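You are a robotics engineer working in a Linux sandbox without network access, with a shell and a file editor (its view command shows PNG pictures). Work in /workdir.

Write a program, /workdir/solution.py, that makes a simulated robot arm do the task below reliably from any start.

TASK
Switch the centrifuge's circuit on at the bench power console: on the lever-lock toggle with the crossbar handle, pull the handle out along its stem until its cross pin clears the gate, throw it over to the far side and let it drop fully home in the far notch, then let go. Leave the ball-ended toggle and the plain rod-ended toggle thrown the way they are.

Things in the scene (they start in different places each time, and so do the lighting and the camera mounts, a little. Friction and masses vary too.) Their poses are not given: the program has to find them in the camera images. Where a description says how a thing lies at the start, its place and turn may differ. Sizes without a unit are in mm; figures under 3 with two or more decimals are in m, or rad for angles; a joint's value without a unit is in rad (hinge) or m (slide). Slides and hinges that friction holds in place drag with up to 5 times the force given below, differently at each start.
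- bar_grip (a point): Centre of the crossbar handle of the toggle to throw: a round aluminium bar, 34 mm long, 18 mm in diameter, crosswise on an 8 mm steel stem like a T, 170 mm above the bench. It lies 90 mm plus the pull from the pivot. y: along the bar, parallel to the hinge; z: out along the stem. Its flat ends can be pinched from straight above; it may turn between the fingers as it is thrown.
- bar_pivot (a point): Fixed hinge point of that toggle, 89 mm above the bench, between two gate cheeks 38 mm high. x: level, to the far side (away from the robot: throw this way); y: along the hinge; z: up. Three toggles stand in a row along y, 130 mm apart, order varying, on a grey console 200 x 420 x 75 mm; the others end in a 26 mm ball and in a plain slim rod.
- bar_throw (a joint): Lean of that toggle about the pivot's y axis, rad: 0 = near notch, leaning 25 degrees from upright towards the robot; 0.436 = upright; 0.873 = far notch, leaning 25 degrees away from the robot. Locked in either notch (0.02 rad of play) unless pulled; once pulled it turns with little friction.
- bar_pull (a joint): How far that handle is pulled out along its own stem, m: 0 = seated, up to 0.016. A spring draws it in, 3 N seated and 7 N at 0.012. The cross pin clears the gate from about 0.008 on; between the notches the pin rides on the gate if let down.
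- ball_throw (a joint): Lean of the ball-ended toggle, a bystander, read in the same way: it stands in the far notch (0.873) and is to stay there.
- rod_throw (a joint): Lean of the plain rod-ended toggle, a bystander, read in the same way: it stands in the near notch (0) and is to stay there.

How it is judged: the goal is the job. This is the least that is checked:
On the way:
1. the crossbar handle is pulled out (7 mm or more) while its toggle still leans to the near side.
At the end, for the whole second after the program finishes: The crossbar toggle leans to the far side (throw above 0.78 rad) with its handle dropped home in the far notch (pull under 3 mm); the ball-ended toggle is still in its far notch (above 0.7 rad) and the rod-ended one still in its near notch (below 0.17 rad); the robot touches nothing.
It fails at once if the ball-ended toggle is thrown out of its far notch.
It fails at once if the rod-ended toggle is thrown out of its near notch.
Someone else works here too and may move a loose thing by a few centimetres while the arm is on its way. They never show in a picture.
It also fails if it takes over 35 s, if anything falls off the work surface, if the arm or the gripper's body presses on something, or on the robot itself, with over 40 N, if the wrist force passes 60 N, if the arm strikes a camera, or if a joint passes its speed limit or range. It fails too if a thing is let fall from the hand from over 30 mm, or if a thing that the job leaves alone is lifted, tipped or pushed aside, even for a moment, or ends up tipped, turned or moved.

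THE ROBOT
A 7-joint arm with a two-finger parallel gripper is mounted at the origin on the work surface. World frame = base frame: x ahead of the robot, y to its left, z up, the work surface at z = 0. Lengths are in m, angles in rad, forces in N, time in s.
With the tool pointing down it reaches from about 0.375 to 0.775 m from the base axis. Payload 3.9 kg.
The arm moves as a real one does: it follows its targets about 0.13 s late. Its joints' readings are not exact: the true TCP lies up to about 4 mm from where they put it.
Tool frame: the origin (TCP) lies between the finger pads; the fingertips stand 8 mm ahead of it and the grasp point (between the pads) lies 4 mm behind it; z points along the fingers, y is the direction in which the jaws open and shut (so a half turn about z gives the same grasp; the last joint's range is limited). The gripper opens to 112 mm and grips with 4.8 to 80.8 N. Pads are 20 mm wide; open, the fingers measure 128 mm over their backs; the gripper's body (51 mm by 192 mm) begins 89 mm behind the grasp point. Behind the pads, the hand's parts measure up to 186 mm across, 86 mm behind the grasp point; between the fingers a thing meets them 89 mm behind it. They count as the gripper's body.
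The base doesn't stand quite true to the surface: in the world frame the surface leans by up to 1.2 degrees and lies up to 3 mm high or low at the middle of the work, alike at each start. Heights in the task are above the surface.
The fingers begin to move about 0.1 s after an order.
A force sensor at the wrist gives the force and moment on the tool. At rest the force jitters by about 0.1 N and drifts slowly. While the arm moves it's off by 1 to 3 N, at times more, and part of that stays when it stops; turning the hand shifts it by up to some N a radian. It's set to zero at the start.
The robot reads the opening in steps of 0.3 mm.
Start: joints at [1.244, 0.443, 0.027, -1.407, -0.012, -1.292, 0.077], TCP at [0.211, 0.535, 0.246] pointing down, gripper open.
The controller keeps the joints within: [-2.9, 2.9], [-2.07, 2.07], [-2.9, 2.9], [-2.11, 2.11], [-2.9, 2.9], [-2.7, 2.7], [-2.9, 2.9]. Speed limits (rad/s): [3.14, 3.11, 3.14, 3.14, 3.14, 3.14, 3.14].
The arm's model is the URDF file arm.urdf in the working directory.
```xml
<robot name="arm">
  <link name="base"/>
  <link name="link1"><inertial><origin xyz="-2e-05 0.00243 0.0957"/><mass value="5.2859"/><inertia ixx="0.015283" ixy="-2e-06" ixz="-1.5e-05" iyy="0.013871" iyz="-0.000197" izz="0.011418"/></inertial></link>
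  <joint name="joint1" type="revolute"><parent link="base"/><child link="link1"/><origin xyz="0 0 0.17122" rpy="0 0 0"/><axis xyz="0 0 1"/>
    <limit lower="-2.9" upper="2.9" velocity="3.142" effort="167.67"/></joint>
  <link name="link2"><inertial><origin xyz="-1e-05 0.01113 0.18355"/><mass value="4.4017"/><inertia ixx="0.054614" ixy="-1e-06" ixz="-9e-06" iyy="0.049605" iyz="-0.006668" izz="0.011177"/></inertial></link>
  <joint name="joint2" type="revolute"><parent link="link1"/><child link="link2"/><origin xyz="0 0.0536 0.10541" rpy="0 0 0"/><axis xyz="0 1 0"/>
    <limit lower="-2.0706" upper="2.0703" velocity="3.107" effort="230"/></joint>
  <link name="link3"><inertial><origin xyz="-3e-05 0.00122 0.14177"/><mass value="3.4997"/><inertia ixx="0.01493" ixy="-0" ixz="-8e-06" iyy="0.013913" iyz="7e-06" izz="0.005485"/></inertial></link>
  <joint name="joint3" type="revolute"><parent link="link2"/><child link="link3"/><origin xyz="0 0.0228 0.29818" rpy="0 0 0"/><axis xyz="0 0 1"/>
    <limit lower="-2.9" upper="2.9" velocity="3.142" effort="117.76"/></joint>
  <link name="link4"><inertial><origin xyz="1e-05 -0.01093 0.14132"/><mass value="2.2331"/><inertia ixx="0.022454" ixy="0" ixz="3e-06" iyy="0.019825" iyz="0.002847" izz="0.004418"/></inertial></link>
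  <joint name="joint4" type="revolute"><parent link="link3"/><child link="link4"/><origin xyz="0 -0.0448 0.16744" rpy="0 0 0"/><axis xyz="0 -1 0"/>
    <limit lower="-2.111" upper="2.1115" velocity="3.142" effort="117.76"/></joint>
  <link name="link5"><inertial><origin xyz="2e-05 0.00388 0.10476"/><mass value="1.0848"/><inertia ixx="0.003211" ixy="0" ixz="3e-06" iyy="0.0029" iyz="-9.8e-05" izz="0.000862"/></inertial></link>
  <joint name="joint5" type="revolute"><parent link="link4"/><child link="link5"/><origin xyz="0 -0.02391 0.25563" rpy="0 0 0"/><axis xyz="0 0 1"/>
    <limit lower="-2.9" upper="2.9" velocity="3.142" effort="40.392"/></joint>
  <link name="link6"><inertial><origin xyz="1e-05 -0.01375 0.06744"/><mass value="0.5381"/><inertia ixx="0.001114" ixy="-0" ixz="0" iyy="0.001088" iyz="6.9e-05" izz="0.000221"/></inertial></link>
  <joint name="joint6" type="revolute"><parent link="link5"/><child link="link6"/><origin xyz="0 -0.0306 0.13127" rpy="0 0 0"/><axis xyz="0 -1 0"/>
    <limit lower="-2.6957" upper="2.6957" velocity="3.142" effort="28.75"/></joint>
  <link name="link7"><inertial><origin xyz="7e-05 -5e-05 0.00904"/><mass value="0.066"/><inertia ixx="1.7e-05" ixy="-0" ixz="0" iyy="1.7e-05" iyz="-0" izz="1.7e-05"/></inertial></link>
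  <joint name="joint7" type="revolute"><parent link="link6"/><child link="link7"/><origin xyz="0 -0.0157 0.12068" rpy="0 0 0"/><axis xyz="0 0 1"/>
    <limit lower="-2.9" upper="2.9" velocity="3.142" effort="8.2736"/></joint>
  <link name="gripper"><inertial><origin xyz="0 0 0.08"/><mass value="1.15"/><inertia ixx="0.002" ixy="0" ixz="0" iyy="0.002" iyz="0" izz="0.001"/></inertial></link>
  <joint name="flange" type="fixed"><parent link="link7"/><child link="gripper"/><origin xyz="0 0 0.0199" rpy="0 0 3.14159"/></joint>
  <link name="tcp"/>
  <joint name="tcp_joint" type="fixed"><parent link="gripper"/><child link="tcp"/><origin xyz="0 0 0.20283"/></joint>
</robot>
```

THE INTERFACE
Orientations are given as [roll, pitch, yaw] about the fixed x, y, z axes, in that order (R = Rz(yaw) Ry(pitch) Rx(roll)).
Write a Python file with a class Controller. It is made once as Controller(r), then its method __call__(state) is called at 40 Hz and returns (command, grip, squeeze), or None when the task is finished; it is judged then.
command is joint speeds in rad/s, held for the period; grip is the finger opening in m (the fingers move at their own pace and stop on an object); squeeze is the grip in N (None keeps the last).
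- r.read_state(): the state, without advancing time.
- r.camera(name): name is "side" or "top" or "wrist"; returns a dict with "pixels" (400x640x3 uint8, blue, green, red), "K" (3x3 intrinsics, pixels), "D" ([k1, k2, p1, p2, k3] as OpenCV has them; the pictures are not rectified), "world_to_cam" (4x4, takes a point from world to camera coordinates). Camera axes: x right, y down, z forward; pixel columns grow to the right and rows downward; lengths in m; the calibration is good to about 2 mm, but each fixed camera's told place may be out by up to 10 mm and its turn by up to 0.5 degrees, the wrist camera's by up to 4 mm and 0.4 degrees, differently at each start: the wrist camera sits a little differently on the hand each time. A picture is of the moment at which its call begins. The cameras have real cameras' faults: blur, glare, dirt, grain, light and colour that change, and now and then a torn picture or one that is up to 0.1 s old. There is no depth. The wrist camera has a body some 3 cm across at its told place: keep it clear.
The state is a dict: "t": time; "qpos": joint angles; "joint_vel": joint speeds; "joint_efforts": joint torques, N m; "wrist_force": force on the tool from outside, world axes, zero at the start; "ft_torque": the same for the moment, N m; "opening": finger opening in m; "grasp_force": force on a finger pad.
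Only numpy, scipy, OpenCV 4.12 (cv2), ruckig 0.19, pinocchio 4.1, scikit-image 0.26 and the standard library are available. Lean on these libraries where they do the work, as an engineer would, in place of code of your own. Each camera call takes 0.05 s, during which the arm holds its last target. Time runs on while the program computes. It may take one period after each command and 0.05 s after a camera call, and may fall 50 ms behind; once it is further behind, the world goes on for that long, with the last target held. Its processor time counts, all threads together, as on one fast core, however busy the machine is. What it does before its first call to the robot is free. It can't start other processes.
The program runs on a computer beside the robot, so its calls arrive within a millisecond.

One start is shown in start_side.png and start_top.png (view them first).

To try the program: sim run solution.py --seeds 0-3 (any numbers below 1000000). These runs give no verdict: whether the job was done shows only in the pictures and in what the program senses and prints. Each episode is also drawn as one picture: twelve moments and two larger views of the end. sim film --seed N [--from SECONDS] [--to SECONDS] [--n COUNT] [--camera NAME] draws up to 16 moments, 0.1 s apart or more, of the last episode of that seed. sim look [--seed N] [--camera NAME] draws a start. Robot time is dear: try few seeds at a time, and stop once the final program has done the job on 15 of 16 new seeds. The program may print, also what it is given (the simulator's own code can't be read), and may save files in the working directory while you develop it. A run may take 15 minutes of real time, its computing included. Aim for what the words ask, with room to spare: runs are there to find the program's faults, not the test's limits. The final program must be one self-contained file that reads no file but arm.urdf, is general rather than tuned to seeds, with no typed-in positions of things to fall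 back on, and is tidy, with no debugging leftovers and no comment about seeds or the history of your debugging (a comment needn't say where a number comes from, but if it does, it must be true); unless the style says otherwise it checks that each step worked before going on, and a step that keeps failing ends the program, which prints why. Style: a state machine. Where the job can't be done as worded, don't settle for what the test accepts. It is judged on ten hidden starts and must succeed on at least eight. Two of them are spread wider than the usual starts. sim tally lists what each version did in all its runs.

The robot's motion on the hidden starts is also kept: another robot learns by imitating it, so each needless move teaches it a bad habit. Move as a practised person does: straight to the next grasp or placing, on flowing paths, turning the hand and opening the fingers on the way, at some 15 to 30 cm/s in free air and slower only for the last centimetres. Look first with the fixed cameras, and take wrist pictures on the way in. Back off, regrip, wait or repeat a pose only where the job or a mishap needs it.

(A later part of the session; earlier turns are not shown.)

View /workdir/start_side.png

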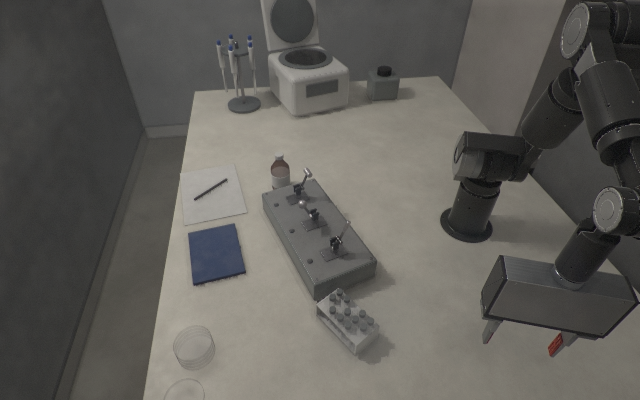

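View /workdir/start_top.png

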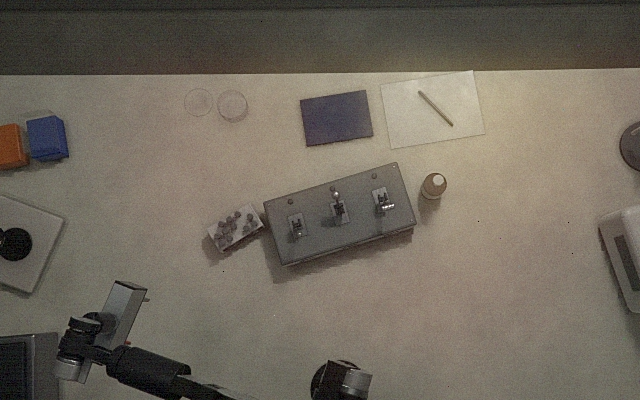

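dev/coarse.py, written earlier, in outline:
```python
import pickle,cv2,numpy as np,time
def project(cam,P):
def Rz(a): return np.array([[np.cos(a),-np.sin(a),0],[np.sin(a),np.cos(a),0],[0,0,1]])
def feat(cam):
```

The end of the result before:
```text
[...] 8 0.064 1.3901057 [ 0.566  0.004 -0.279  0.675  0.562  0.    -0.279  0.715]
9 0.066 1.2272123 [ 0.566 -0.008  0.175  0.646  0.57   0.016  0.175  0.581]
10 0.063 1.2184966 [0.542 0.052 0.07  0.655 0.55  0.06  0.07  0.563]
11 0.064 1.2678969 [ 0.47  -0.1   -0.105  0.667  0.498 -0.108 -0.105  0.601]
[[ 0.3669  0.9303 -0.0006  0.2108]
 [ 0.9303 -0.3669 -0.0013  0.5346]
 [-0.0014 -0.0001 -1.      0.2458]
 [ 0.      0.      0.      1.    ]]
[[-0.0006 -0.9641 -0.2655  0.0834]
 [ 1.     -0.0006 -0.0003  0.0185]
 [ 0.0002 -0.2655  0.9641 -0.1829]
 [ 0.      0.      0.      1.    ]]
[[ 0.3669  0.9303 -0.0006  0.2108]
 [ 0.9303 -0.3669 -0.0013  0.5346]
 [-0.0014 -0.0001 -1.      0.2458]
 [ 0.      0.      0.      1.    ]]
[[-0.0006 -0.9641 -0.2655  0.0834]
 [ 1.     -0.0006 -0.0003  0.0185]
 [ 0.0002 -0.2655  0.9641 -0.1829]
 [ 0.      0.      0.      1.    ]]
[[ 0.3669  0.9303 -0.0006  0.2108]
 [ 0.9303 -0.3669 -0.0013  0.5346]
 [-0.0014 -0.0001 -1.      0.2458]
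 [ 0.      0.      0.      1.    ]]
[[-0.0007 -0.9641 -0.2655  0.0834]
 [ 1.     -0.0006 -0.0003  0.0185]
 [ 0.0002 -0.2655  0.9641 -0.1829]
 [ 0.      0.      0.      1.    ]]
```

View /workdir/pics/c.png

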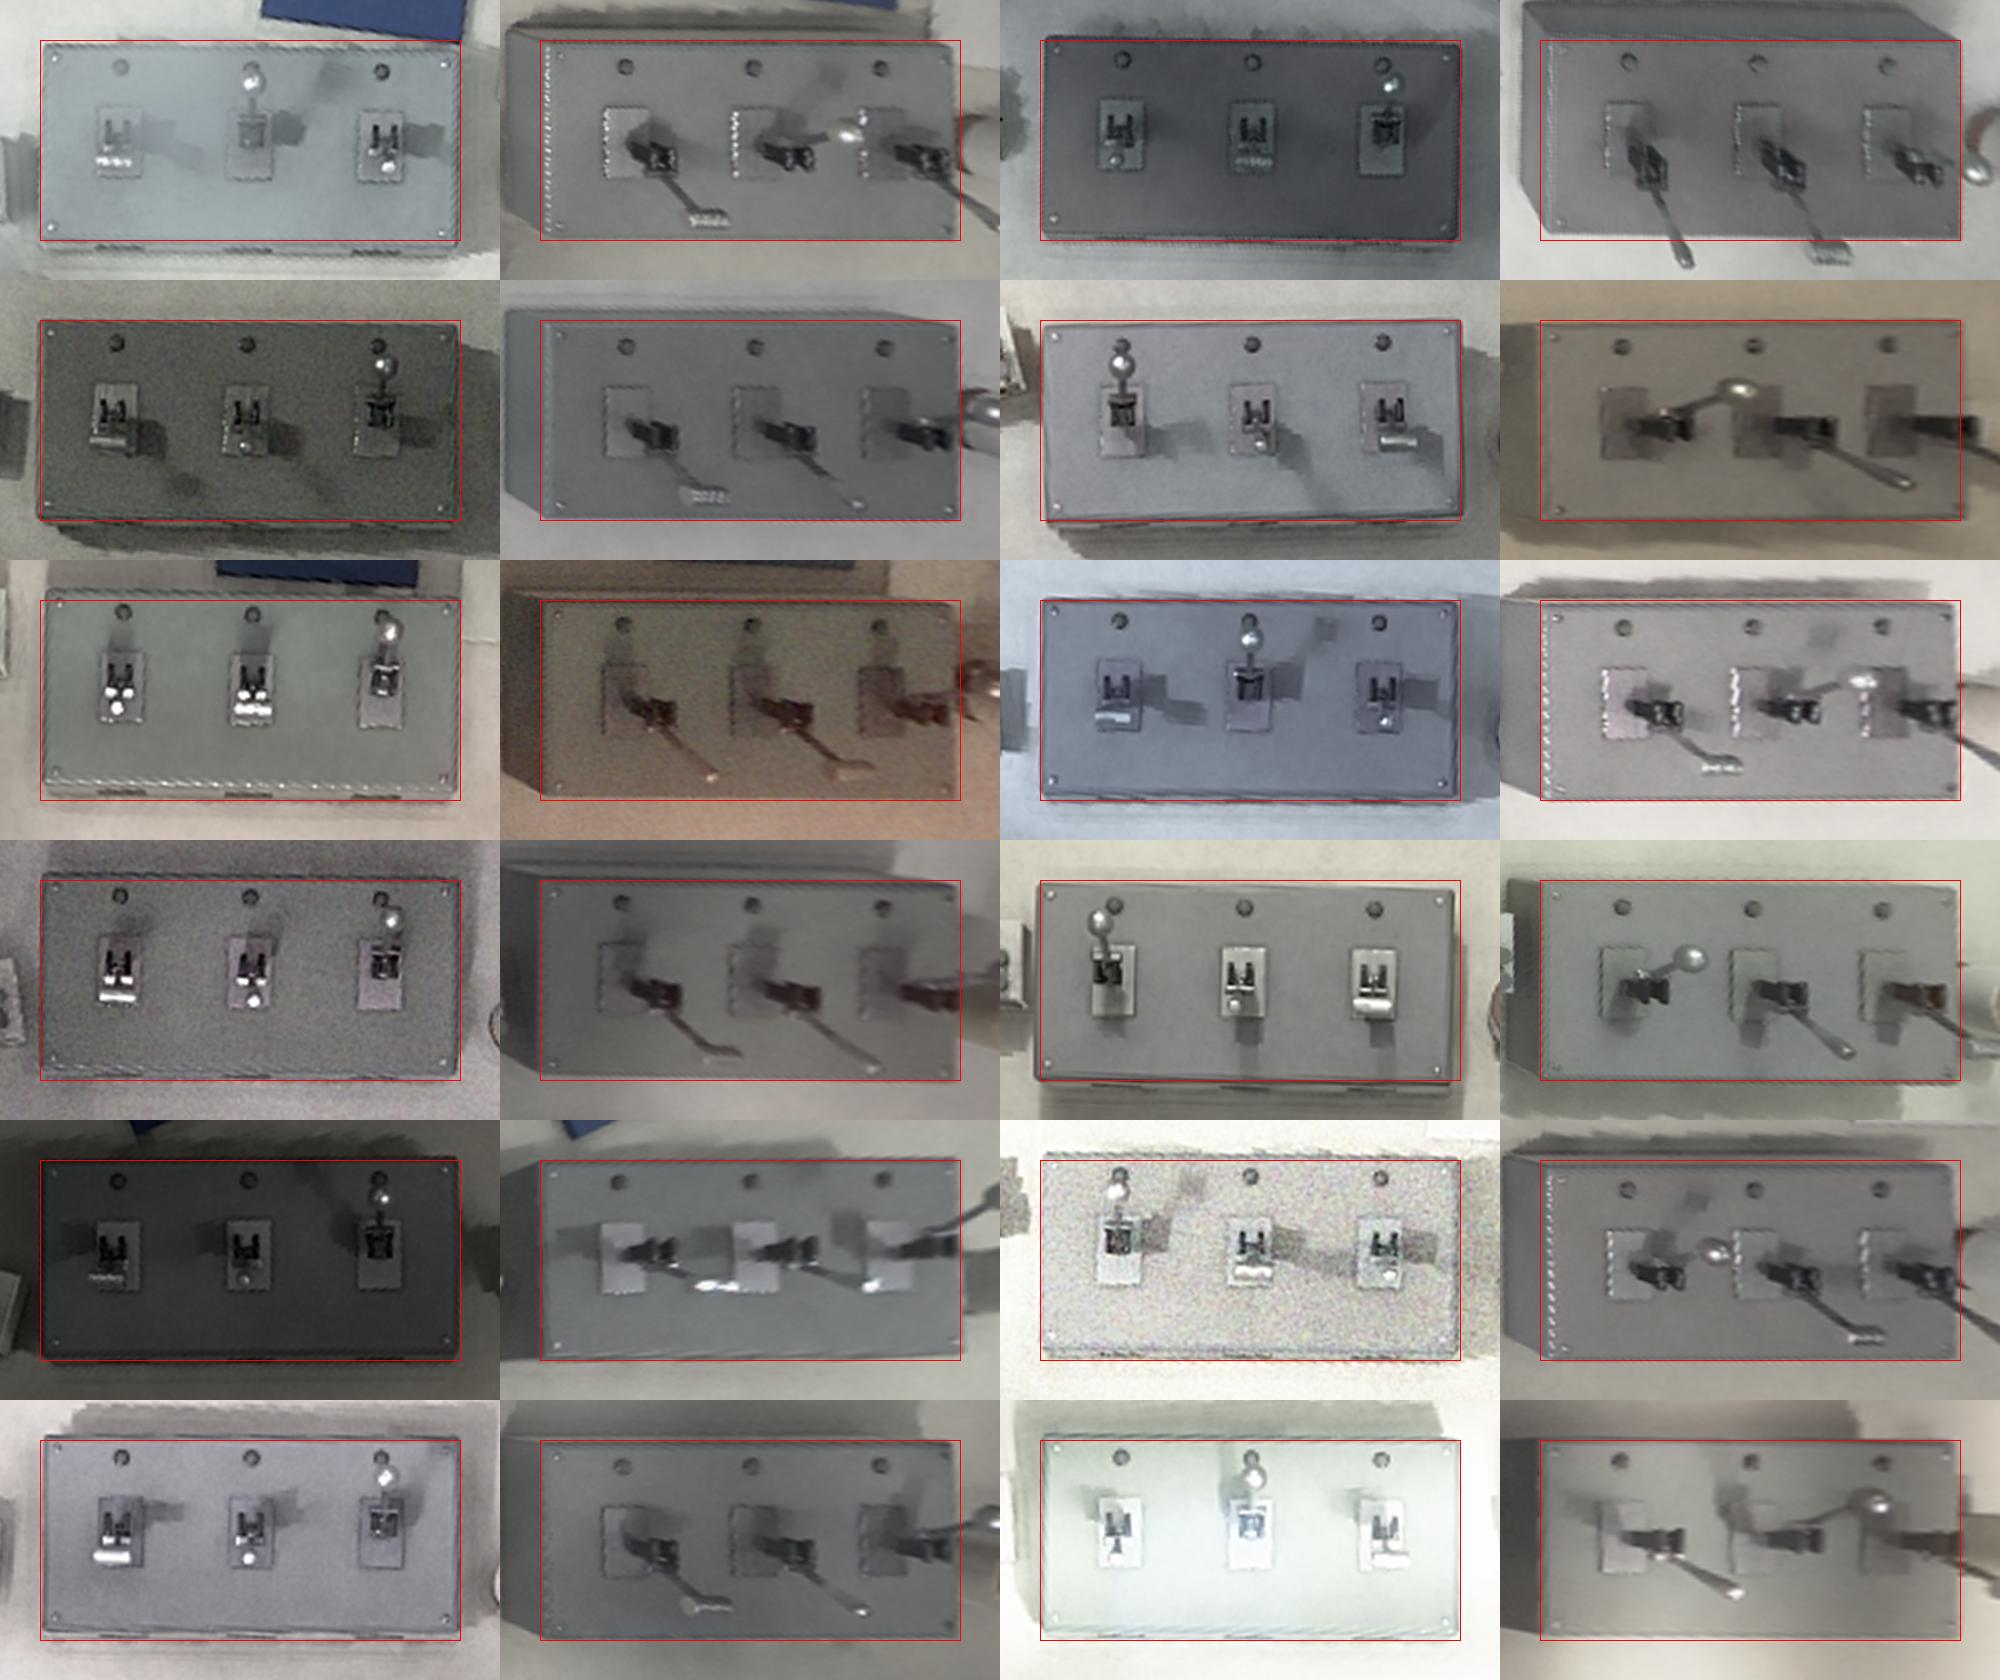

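```bash
cd /workdir; sed '/^if __name__/,$d' dev/coarse.py > dev/fly.py; cat >> dev/fly.py <<'E'
import pinocchio as pin
KEYS=[106094,173828,227520,80107,49655,56943,270378,59723,432402,67205,238533,94935]
SLOT=[1,0,1,-1,0,1,1,-1,1,0,1,-1]
class Controller:
    def __init__(s,r):
        s.r=r;s.m=pin.buildModelFromUrdf('arm.urdf');s.d=s.m.createData();s.f=s.m.getFrameId('tcp');s.g=s.run()
    def fk(s,q):
        pin.framesForwardKinematics(s.m,s.d,q);return s.d.oMf[s.f].copy()
    def __call__(s,st):
        s.st=st;return next(s.g,None)
    def run(s):
        cams=[s.r.camera('top'),s.r.camera('side')]
        seed=KEYS.index(int(abs(cams[0]['world_to_cam'][0,3])*1e7))
        x,y,a,_=np.mean(coarse(cams)[1],0)
        goal=np.array([x,y,0])+Rz(a)@[-.038,.13*SLOT[seed],.205]
        q=s.st['qpos'].copy();T=s.fk(q);p0=T.translation.copy();y0=np.arctan2(T.rotation[1,0],T.rotation[0,0])
        B=np.array([p0,(p0+goal)/2+[0,0,.06],goal+[0,0,.08],goal+[0,0,.05],goal])
        log=[];pics=[];N=130
        for k in range(N+25):
            u=min(1,(k+1)/N);u=u*u*(3-2*u)
            p=np.array([(1-u)**4,4*u*(1-u)**3,6*u*u*(1-u)**2,4*u**3*(1-u),u**4])@B
            w=min(1,u/.6);yaw=y0+(a-y0)*w*(2-w)
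            R=Rz(yaw)@np.diag([1,-1,-1.]);T=s.fk(q)
            e=np.r_[p-T.translation,pin.log3(R@T.rotation.T)]
            J=pin.computeFrameJacobian(s.m,s.d,q,s.f,pin.LOCAL_WORLD_ALIGNED)
            dq=np.linalg.pinv(J)@e;q=q+dq
            log.append((s.st,q.copy(),p))
            if k in(45,55,65,75,85,100,150): pics.append((s.r.read_state(),s.r.camera('wrist')))
            yield dq*40,0.07,None
        pickle.dump((cams,pics,log),open(f'data/fly{seed}.pkl','wb'))
E
sim run dev/fly.py --seeds 0-3
cat > dev/v2.py <<'E'
import pickle,cv2,numpy as np,pinocchio as pin
np.set_printoptions(precision=4,suppress=True,linewidth=200)
m=pin.buildModelFromUrdf('arm.urdf');d=m.createData();f=m.getFrameId('tcp')
rows=[]
for s in range(4):
    cams,pics,log=pickle.load(open(f'data/fly{s}.pkl','rb'))
    rows.append(np.hstack([np.clip(pics[i][1]['pixels']*(110/pics[i][1]['pixels'][:290].mean()),0,255).astype(np.uint8) for i in(1,3,6)]))
cv2.imwrite('pics/w.png',np.vstack(rows))
for st,q,p in log[:5]+log[38:70]+log[-3:]:
    pin.framesForwardKinematics(m,d,st['qpos']);x=d.oMf[f].translation.copy()
    J=pin.computeFrameJacobian(m,d,st['qpos'],f,pin.LOCAL_WORLD_ALIGNED)
    print(round(st['t'],3),p,x,np.linalg.norm((J@st['joint_vel'])[:3]).round(3),st['wrist_force'],st['opening'])
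print(q-st['qpos'])
for st,c in pics:
    pin.framesForwardKinematics(m,d,st['qpos']);print(np.linalg.inv(c['world_to_cam']@d.oMf[f].homogeneous)[:3,3])
E
python3 dev/v2.py; python3 -c "import matplotlib"
```

View /workdir/pics/w.png

```text
seed 0: ran (5.63 s)
  peaks (forces smoothed over 0.04 s; joint_speed as a share of its limit): {'wrist_N': 1.84, 'joint_speed': 0.14}
seed 1: ran (5.63 s)
  peaks (forces smoothed over 0.04 s; joint_speed as a share of its limit): {'wrist_N': 1.94, 'joint_speed': 0.14}
seed 2: ran (5.67 s, 0.05 s of it while the program computed)
  peaks (forces smoothed over 0.04 s; joint_speed as a share of its limit): {'wrist_N': 1.6, 'joint_speed': 0.12}
seed 3: ran (5.63 s)
  peaks (forces smoothed over 0.04 s; joint_speed as a share of its limit): {'wrist_N': 3.21, 'joint_speed': 0.38}
seed 0 drawn, picture: /workdir/pics/film_16_0.png
seed 1 drawn, picture: /workdir/pics/film_16_1.png
seed 2 drawn, picture: /workdir/pics/film_16_2.png
seed 3 drawn, picture: /workdir/pics/film_16_3.png
4 run
0.0 [0.2109 0.5343 0.2459] [0.2108 0.5346 0.2458] 0.001 [0. 0. 0.] 0.112068
0.125 [0.2112 0.5334 0.2459] [0.2108 0.5346 0.2458] 0.001 [ 0.0034 -0.0048 -0.099 ] 0.112068
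0.15 [0.2116 0.532  0.2461] [0.2108 0.5346 0.2458] 0.0 [ 0.0386 -0.0391 -0.1024] 0.112068
0.175 [0.2122 0.5301 0.2463] [0.2108 0.5346 0.2458] 0.0 [-0.143   0.0984  0.0195] 0.112068
0.2 [0.213  0.5276 0.2465] [0.2108 0.5346 0.2458] 0.001 [ 0.0363 -0.1261  0.0304] 0.112068
1.05 [0.3154 0.1996 0.2693] [0.2905 0.2806 0.2659] 0.54 [-0.3299  0.9442 -1.6989] 0.069901
1.075 [0.3197 0.1857 0.2698] [0.2946 0.2677 0.2667] 0.543 [-0.1428  0.4001 -1.2499] 0.069901
1.1 [0.3241 0.1719 0.2704] [0.2988 0.2547 0.2674] 0.548 [ 0.5268  0.4677 -0.8426] 0.069901
1.125 [0.3284 0.158  0.2709] [0.3031 0.2417 0.2681] 0.552 [-0.0605  0.0808 -1.2287] 0.069901
1.15 [0.3327 0.1442 0.2713] [0.3075 0.2286 0.2688] 0.556 [-0.6232  0.5477 -0.4374] 0.069901
1.175 [0.337  0.1303 0.2718] [0.312  0.2154 0.2695] 0.56 [0.2697 0.2052 0.062 ] 0.069901
1.2 [0.3413 0.1166 0.2721] [0.3166 0.2021 0.2701] 0.572 [-0.3292  0.1149 -0.6928] 0.069901
1.225 [0.3456 0.1029 0.2725] [0.3214 0.1886 0.2707] 0.577 [-0.2732 -0.1991 -0.2706] 0.069901
1.3 [0.3499 0.0892 0.2728] [0.3345 0.1484 0.2723] 0.488 [ 1.6473 -4.9187  0.094 ] 0.069901
1.325 [0.3541 0.0757 0.273 ] [0.3375 0.1378 0.2726] 0.401 [ 0.7025 -3.3739  0.4591] 0.069901
1.35 [0.3583 0.0623 0.2733] [0.3401 0.1286 0.2728] 0.374 [ 0.3658 -0.6895  1.2117] 0.069901
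1.375 [0.3624 0.0491 0.2734] [0.3426 0.1194 0.273 ] 0.396 [-0.6058  1.4119  0.8845] 0.069901
1.4 [0.3665 0.036  0.2736] [0.3451 0.1094 0.2731] 0.429 [-0.5727  0.9379 -0.6509] 0.069901
1.425 [0.3705 0.0231 0.2736] [0.3478 0.0987 0.2733] 0.457 [-0.079   1.5445  0.5863] 0.069901
1.45 [0.3745 0.0104 0.2737] [0.351  0.0873 0.2735] 0.488 [ 0.4707  0.7313 -0.0094] 0.069901
1.475 [ 0.3784 -0.0022  0.2736] [0.3547 0.0753 0.2739] 0.516 [ 0.639   0.8863 -0.2209] 0.069901
1.5 [ 0.3823 -0.0145  0.2736] [0.3587 0.0628 0.2742] 0.534 [-1.0448  0.5659 -1.3652] 0.069901
1.525 [ 0.386  -0.0266  0.2735] [0.3628 0.05   0.2745] 0.54 [-0.8537 -1.198  -0.4361] 0.069901
1.6 [ 0.3897 -0.0384  0.2733] [0.3743 0.0125 0.2749] 0.458 [ 1.0637 -4.7599  1.8901] 0.069901
1.625 [ 0.3933 -0.0499  0.2731] [0.3769 0.0025 0.2747] 0.371 [ 0.2277 -3.6151  0.4336] 0.069901
1.65 [ 0.3969 -0.0612  0.2728] [ 0.379  -0.0058  0.2745] 0.32 [-0.9951 -1.216   0.2156] 0.069901
1.675 [ 0.4003 -0.0723  0.2725] [ 0.3811 -0.0134  0.2744] 0.318 [-0.123   0.1554  0.0418] 0.069901
1.7 [ 0.4037 -0.083   0.2721] [ 0.3837 -0.0212  0.2743] 0.346 [-0.3248  1.4587  0.8571] 0.069901
1.725 [ 0.4069 -0.0934  0.2717] [ 0.3868 -0.0298  0.2743] 0.384 [0.7702 0.9868 0.8496] 0.069901
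1.75 [ 0.4101 -0.1036  0.2712] [ 0.3902 -0.0392  0.2744] 0.417 [0.3348 0.3871 0.7555] 0.069901
1.775 [ 0.4131 -0.1134  0.2707] [ 0.3937 -0.0493  0.2743] 0.439 [0.3787 0.4523 0.4079] 0.069901
1.8 [ 0.4161 -0.1229  0.2702] [ 0.3972 -0.0599  0.2742] 0.447 [ 0.3345 -0.2833 -0.0569] 0.069901
1.825 [ 0.419  -0.132   0.2695] [ 0.4006 -0.0705  0.274 ] 0.447 [ 0.2345 -0.6613  0.4317] 0.069901
1.9 [ 0.4217 -0.1409  0.2689] [ 0.4097 -0.1011  0.2726] 0.365 [ 1.4735 -4.1393 -1.0955] 0.069901
1.925 [ 0.4244 -0.1494  0.2682] [ 0.4117 -0.1091  0.2719] 0.293 [ 1.1251 -3.3837 -0.8382] 0.069901
1.95 [ 0.427  -0.1576  0.2674] [ 0.4132 -0.1156  0.2713] 0.252 [ 0.3832 -2.3657 -0.3677] 0.069901
1.975 [ 0.4294 -0.1655  0.2666] [ 0.4148 -0.1216  0.2708] 0.254 [-0.0111  0.3017 -0.2637] 0.069901
4.25 [ 0.4635 -0.2746  0.205 ] [ 0.4638 -0.2748  0.2056] 0.001 [-0.2297  0.0836 -0.2191] 0.069901
4.275 [ 0.4635 -0.2746  0.205 ] [ 0.4638 -0.2748  0.2056] 0.001 [ 0.0194 -0.2462 -0.0404] 0.069901
4.3 [ 0.4635 -0.2746  0.205 ] [ 0.4638 -0.2748  0.2056] 0.001 [-0.0946 -0.074  -0.0073] 0.069901
[ 0.      0.0007  0.0001 -0.0008  0.0001 -0.      0.    ]
[ 0.0834  0.0185 -0.1829]
[ 0.0834  0.0185 -0.1829]
[ 0.0834  0.0185 -0.1829]
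[ 0.0795  0.005  -0.1838]
[ 0.0834  0.0185 -0.1829]
[ 0.0834  0.0185 -0.1829]
[ 0.0834  0.0185 -0.1829]
Traceback (most recent call last):
  File "<string>", line 1, in <module>
    import matplotlib
ModuleNotFoundError: No module named 'matplotlib'
```

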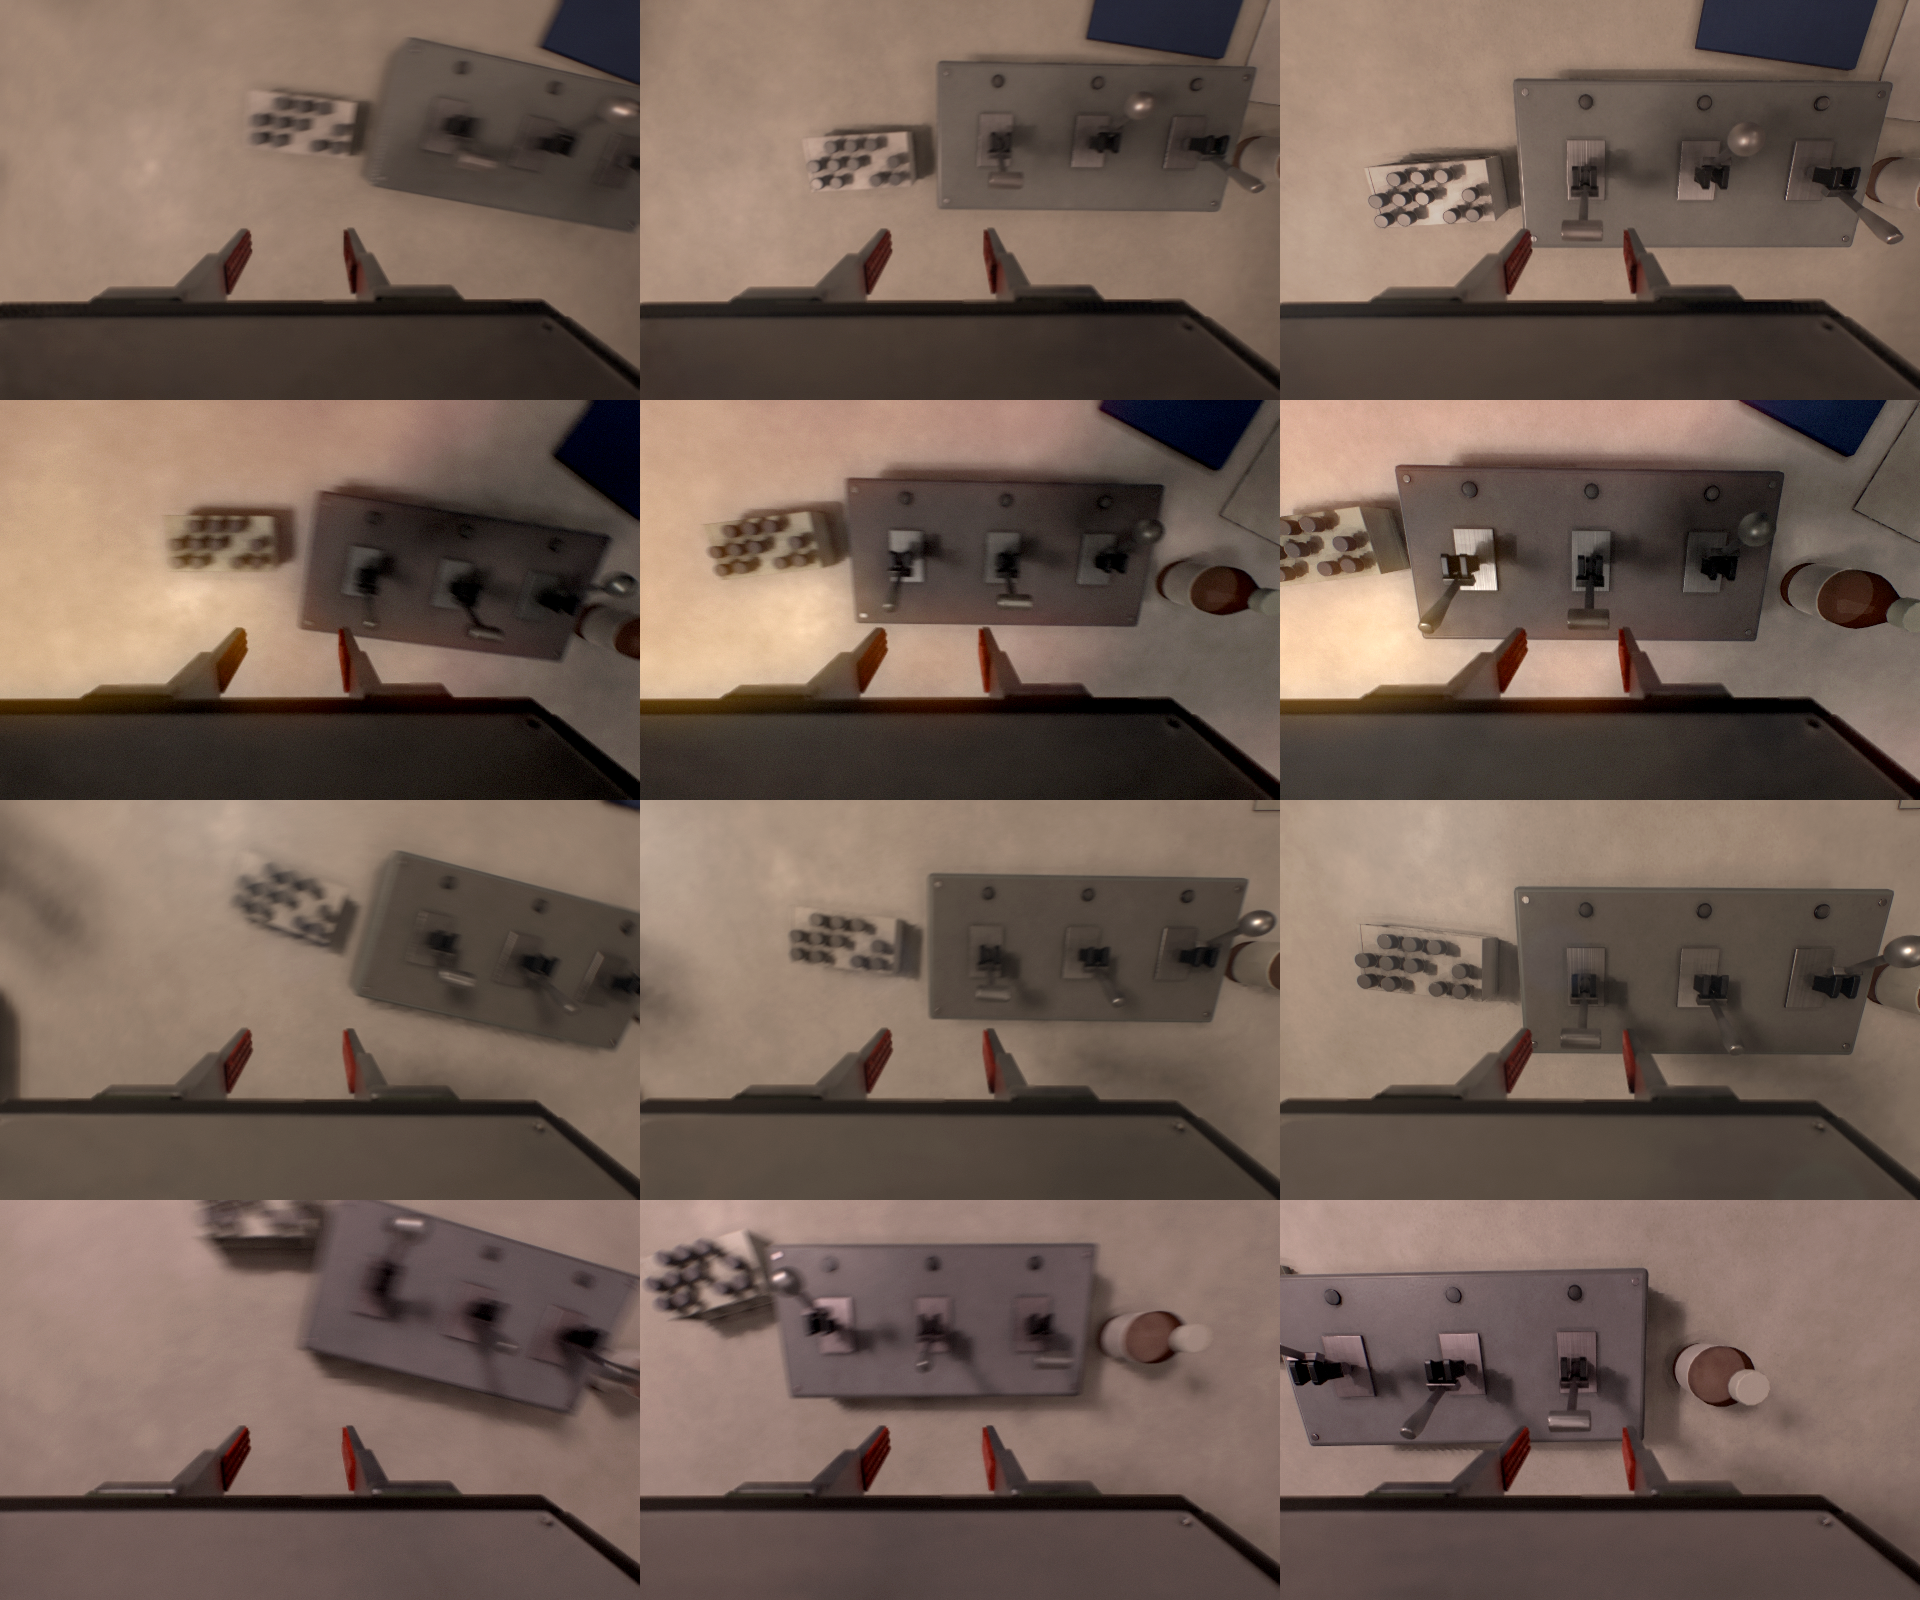

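```bash
cd /workdir; cat > dev/v3.py <<'E'
import pickle,cv2,numpy as np,pinocchio as pin,sys
from coarse import project
m=pin.buildModelFromUrdf('arm.urdf');d=m.createData();f=m.getFrameId('tcp')
rows=[]
for s in range(4):
    cams,pics,log=pickle.load(open(f'data/fly{s}.pkl','rb'))
    st,c=pics[6];im=c['pixels'][150:305,215:375]
    im=cv2.resize(np.clip(im*(110/im.mean()),0,255).astype(np.uint8),None,fx=6,fy=6,interpolation=cv2.INTER_CUBIC)
    pin.framesForwardKinematics(m,d,st['qpos']);T=d.oMf[f]
    P=np.array([[x,y*st['opening']/2,z] for x in(-.01,.01) for y in(-1,1) for z in(.008,-.016)])
    for u in (project(c,P@T.rotation.T+T.translation)-[215,150]+.5)*6: cv2.circle(im,tuple(int(v) for v in u),2,(0,255,0),-1)
    rows.append(im)
cv2.imwrite('pics/w.png',np.vstack([np.hstack(rows[:2]),np.hstack(rows[2:])]))
E
python3 dev/v3.py
```

View /workdir/pics/w.png

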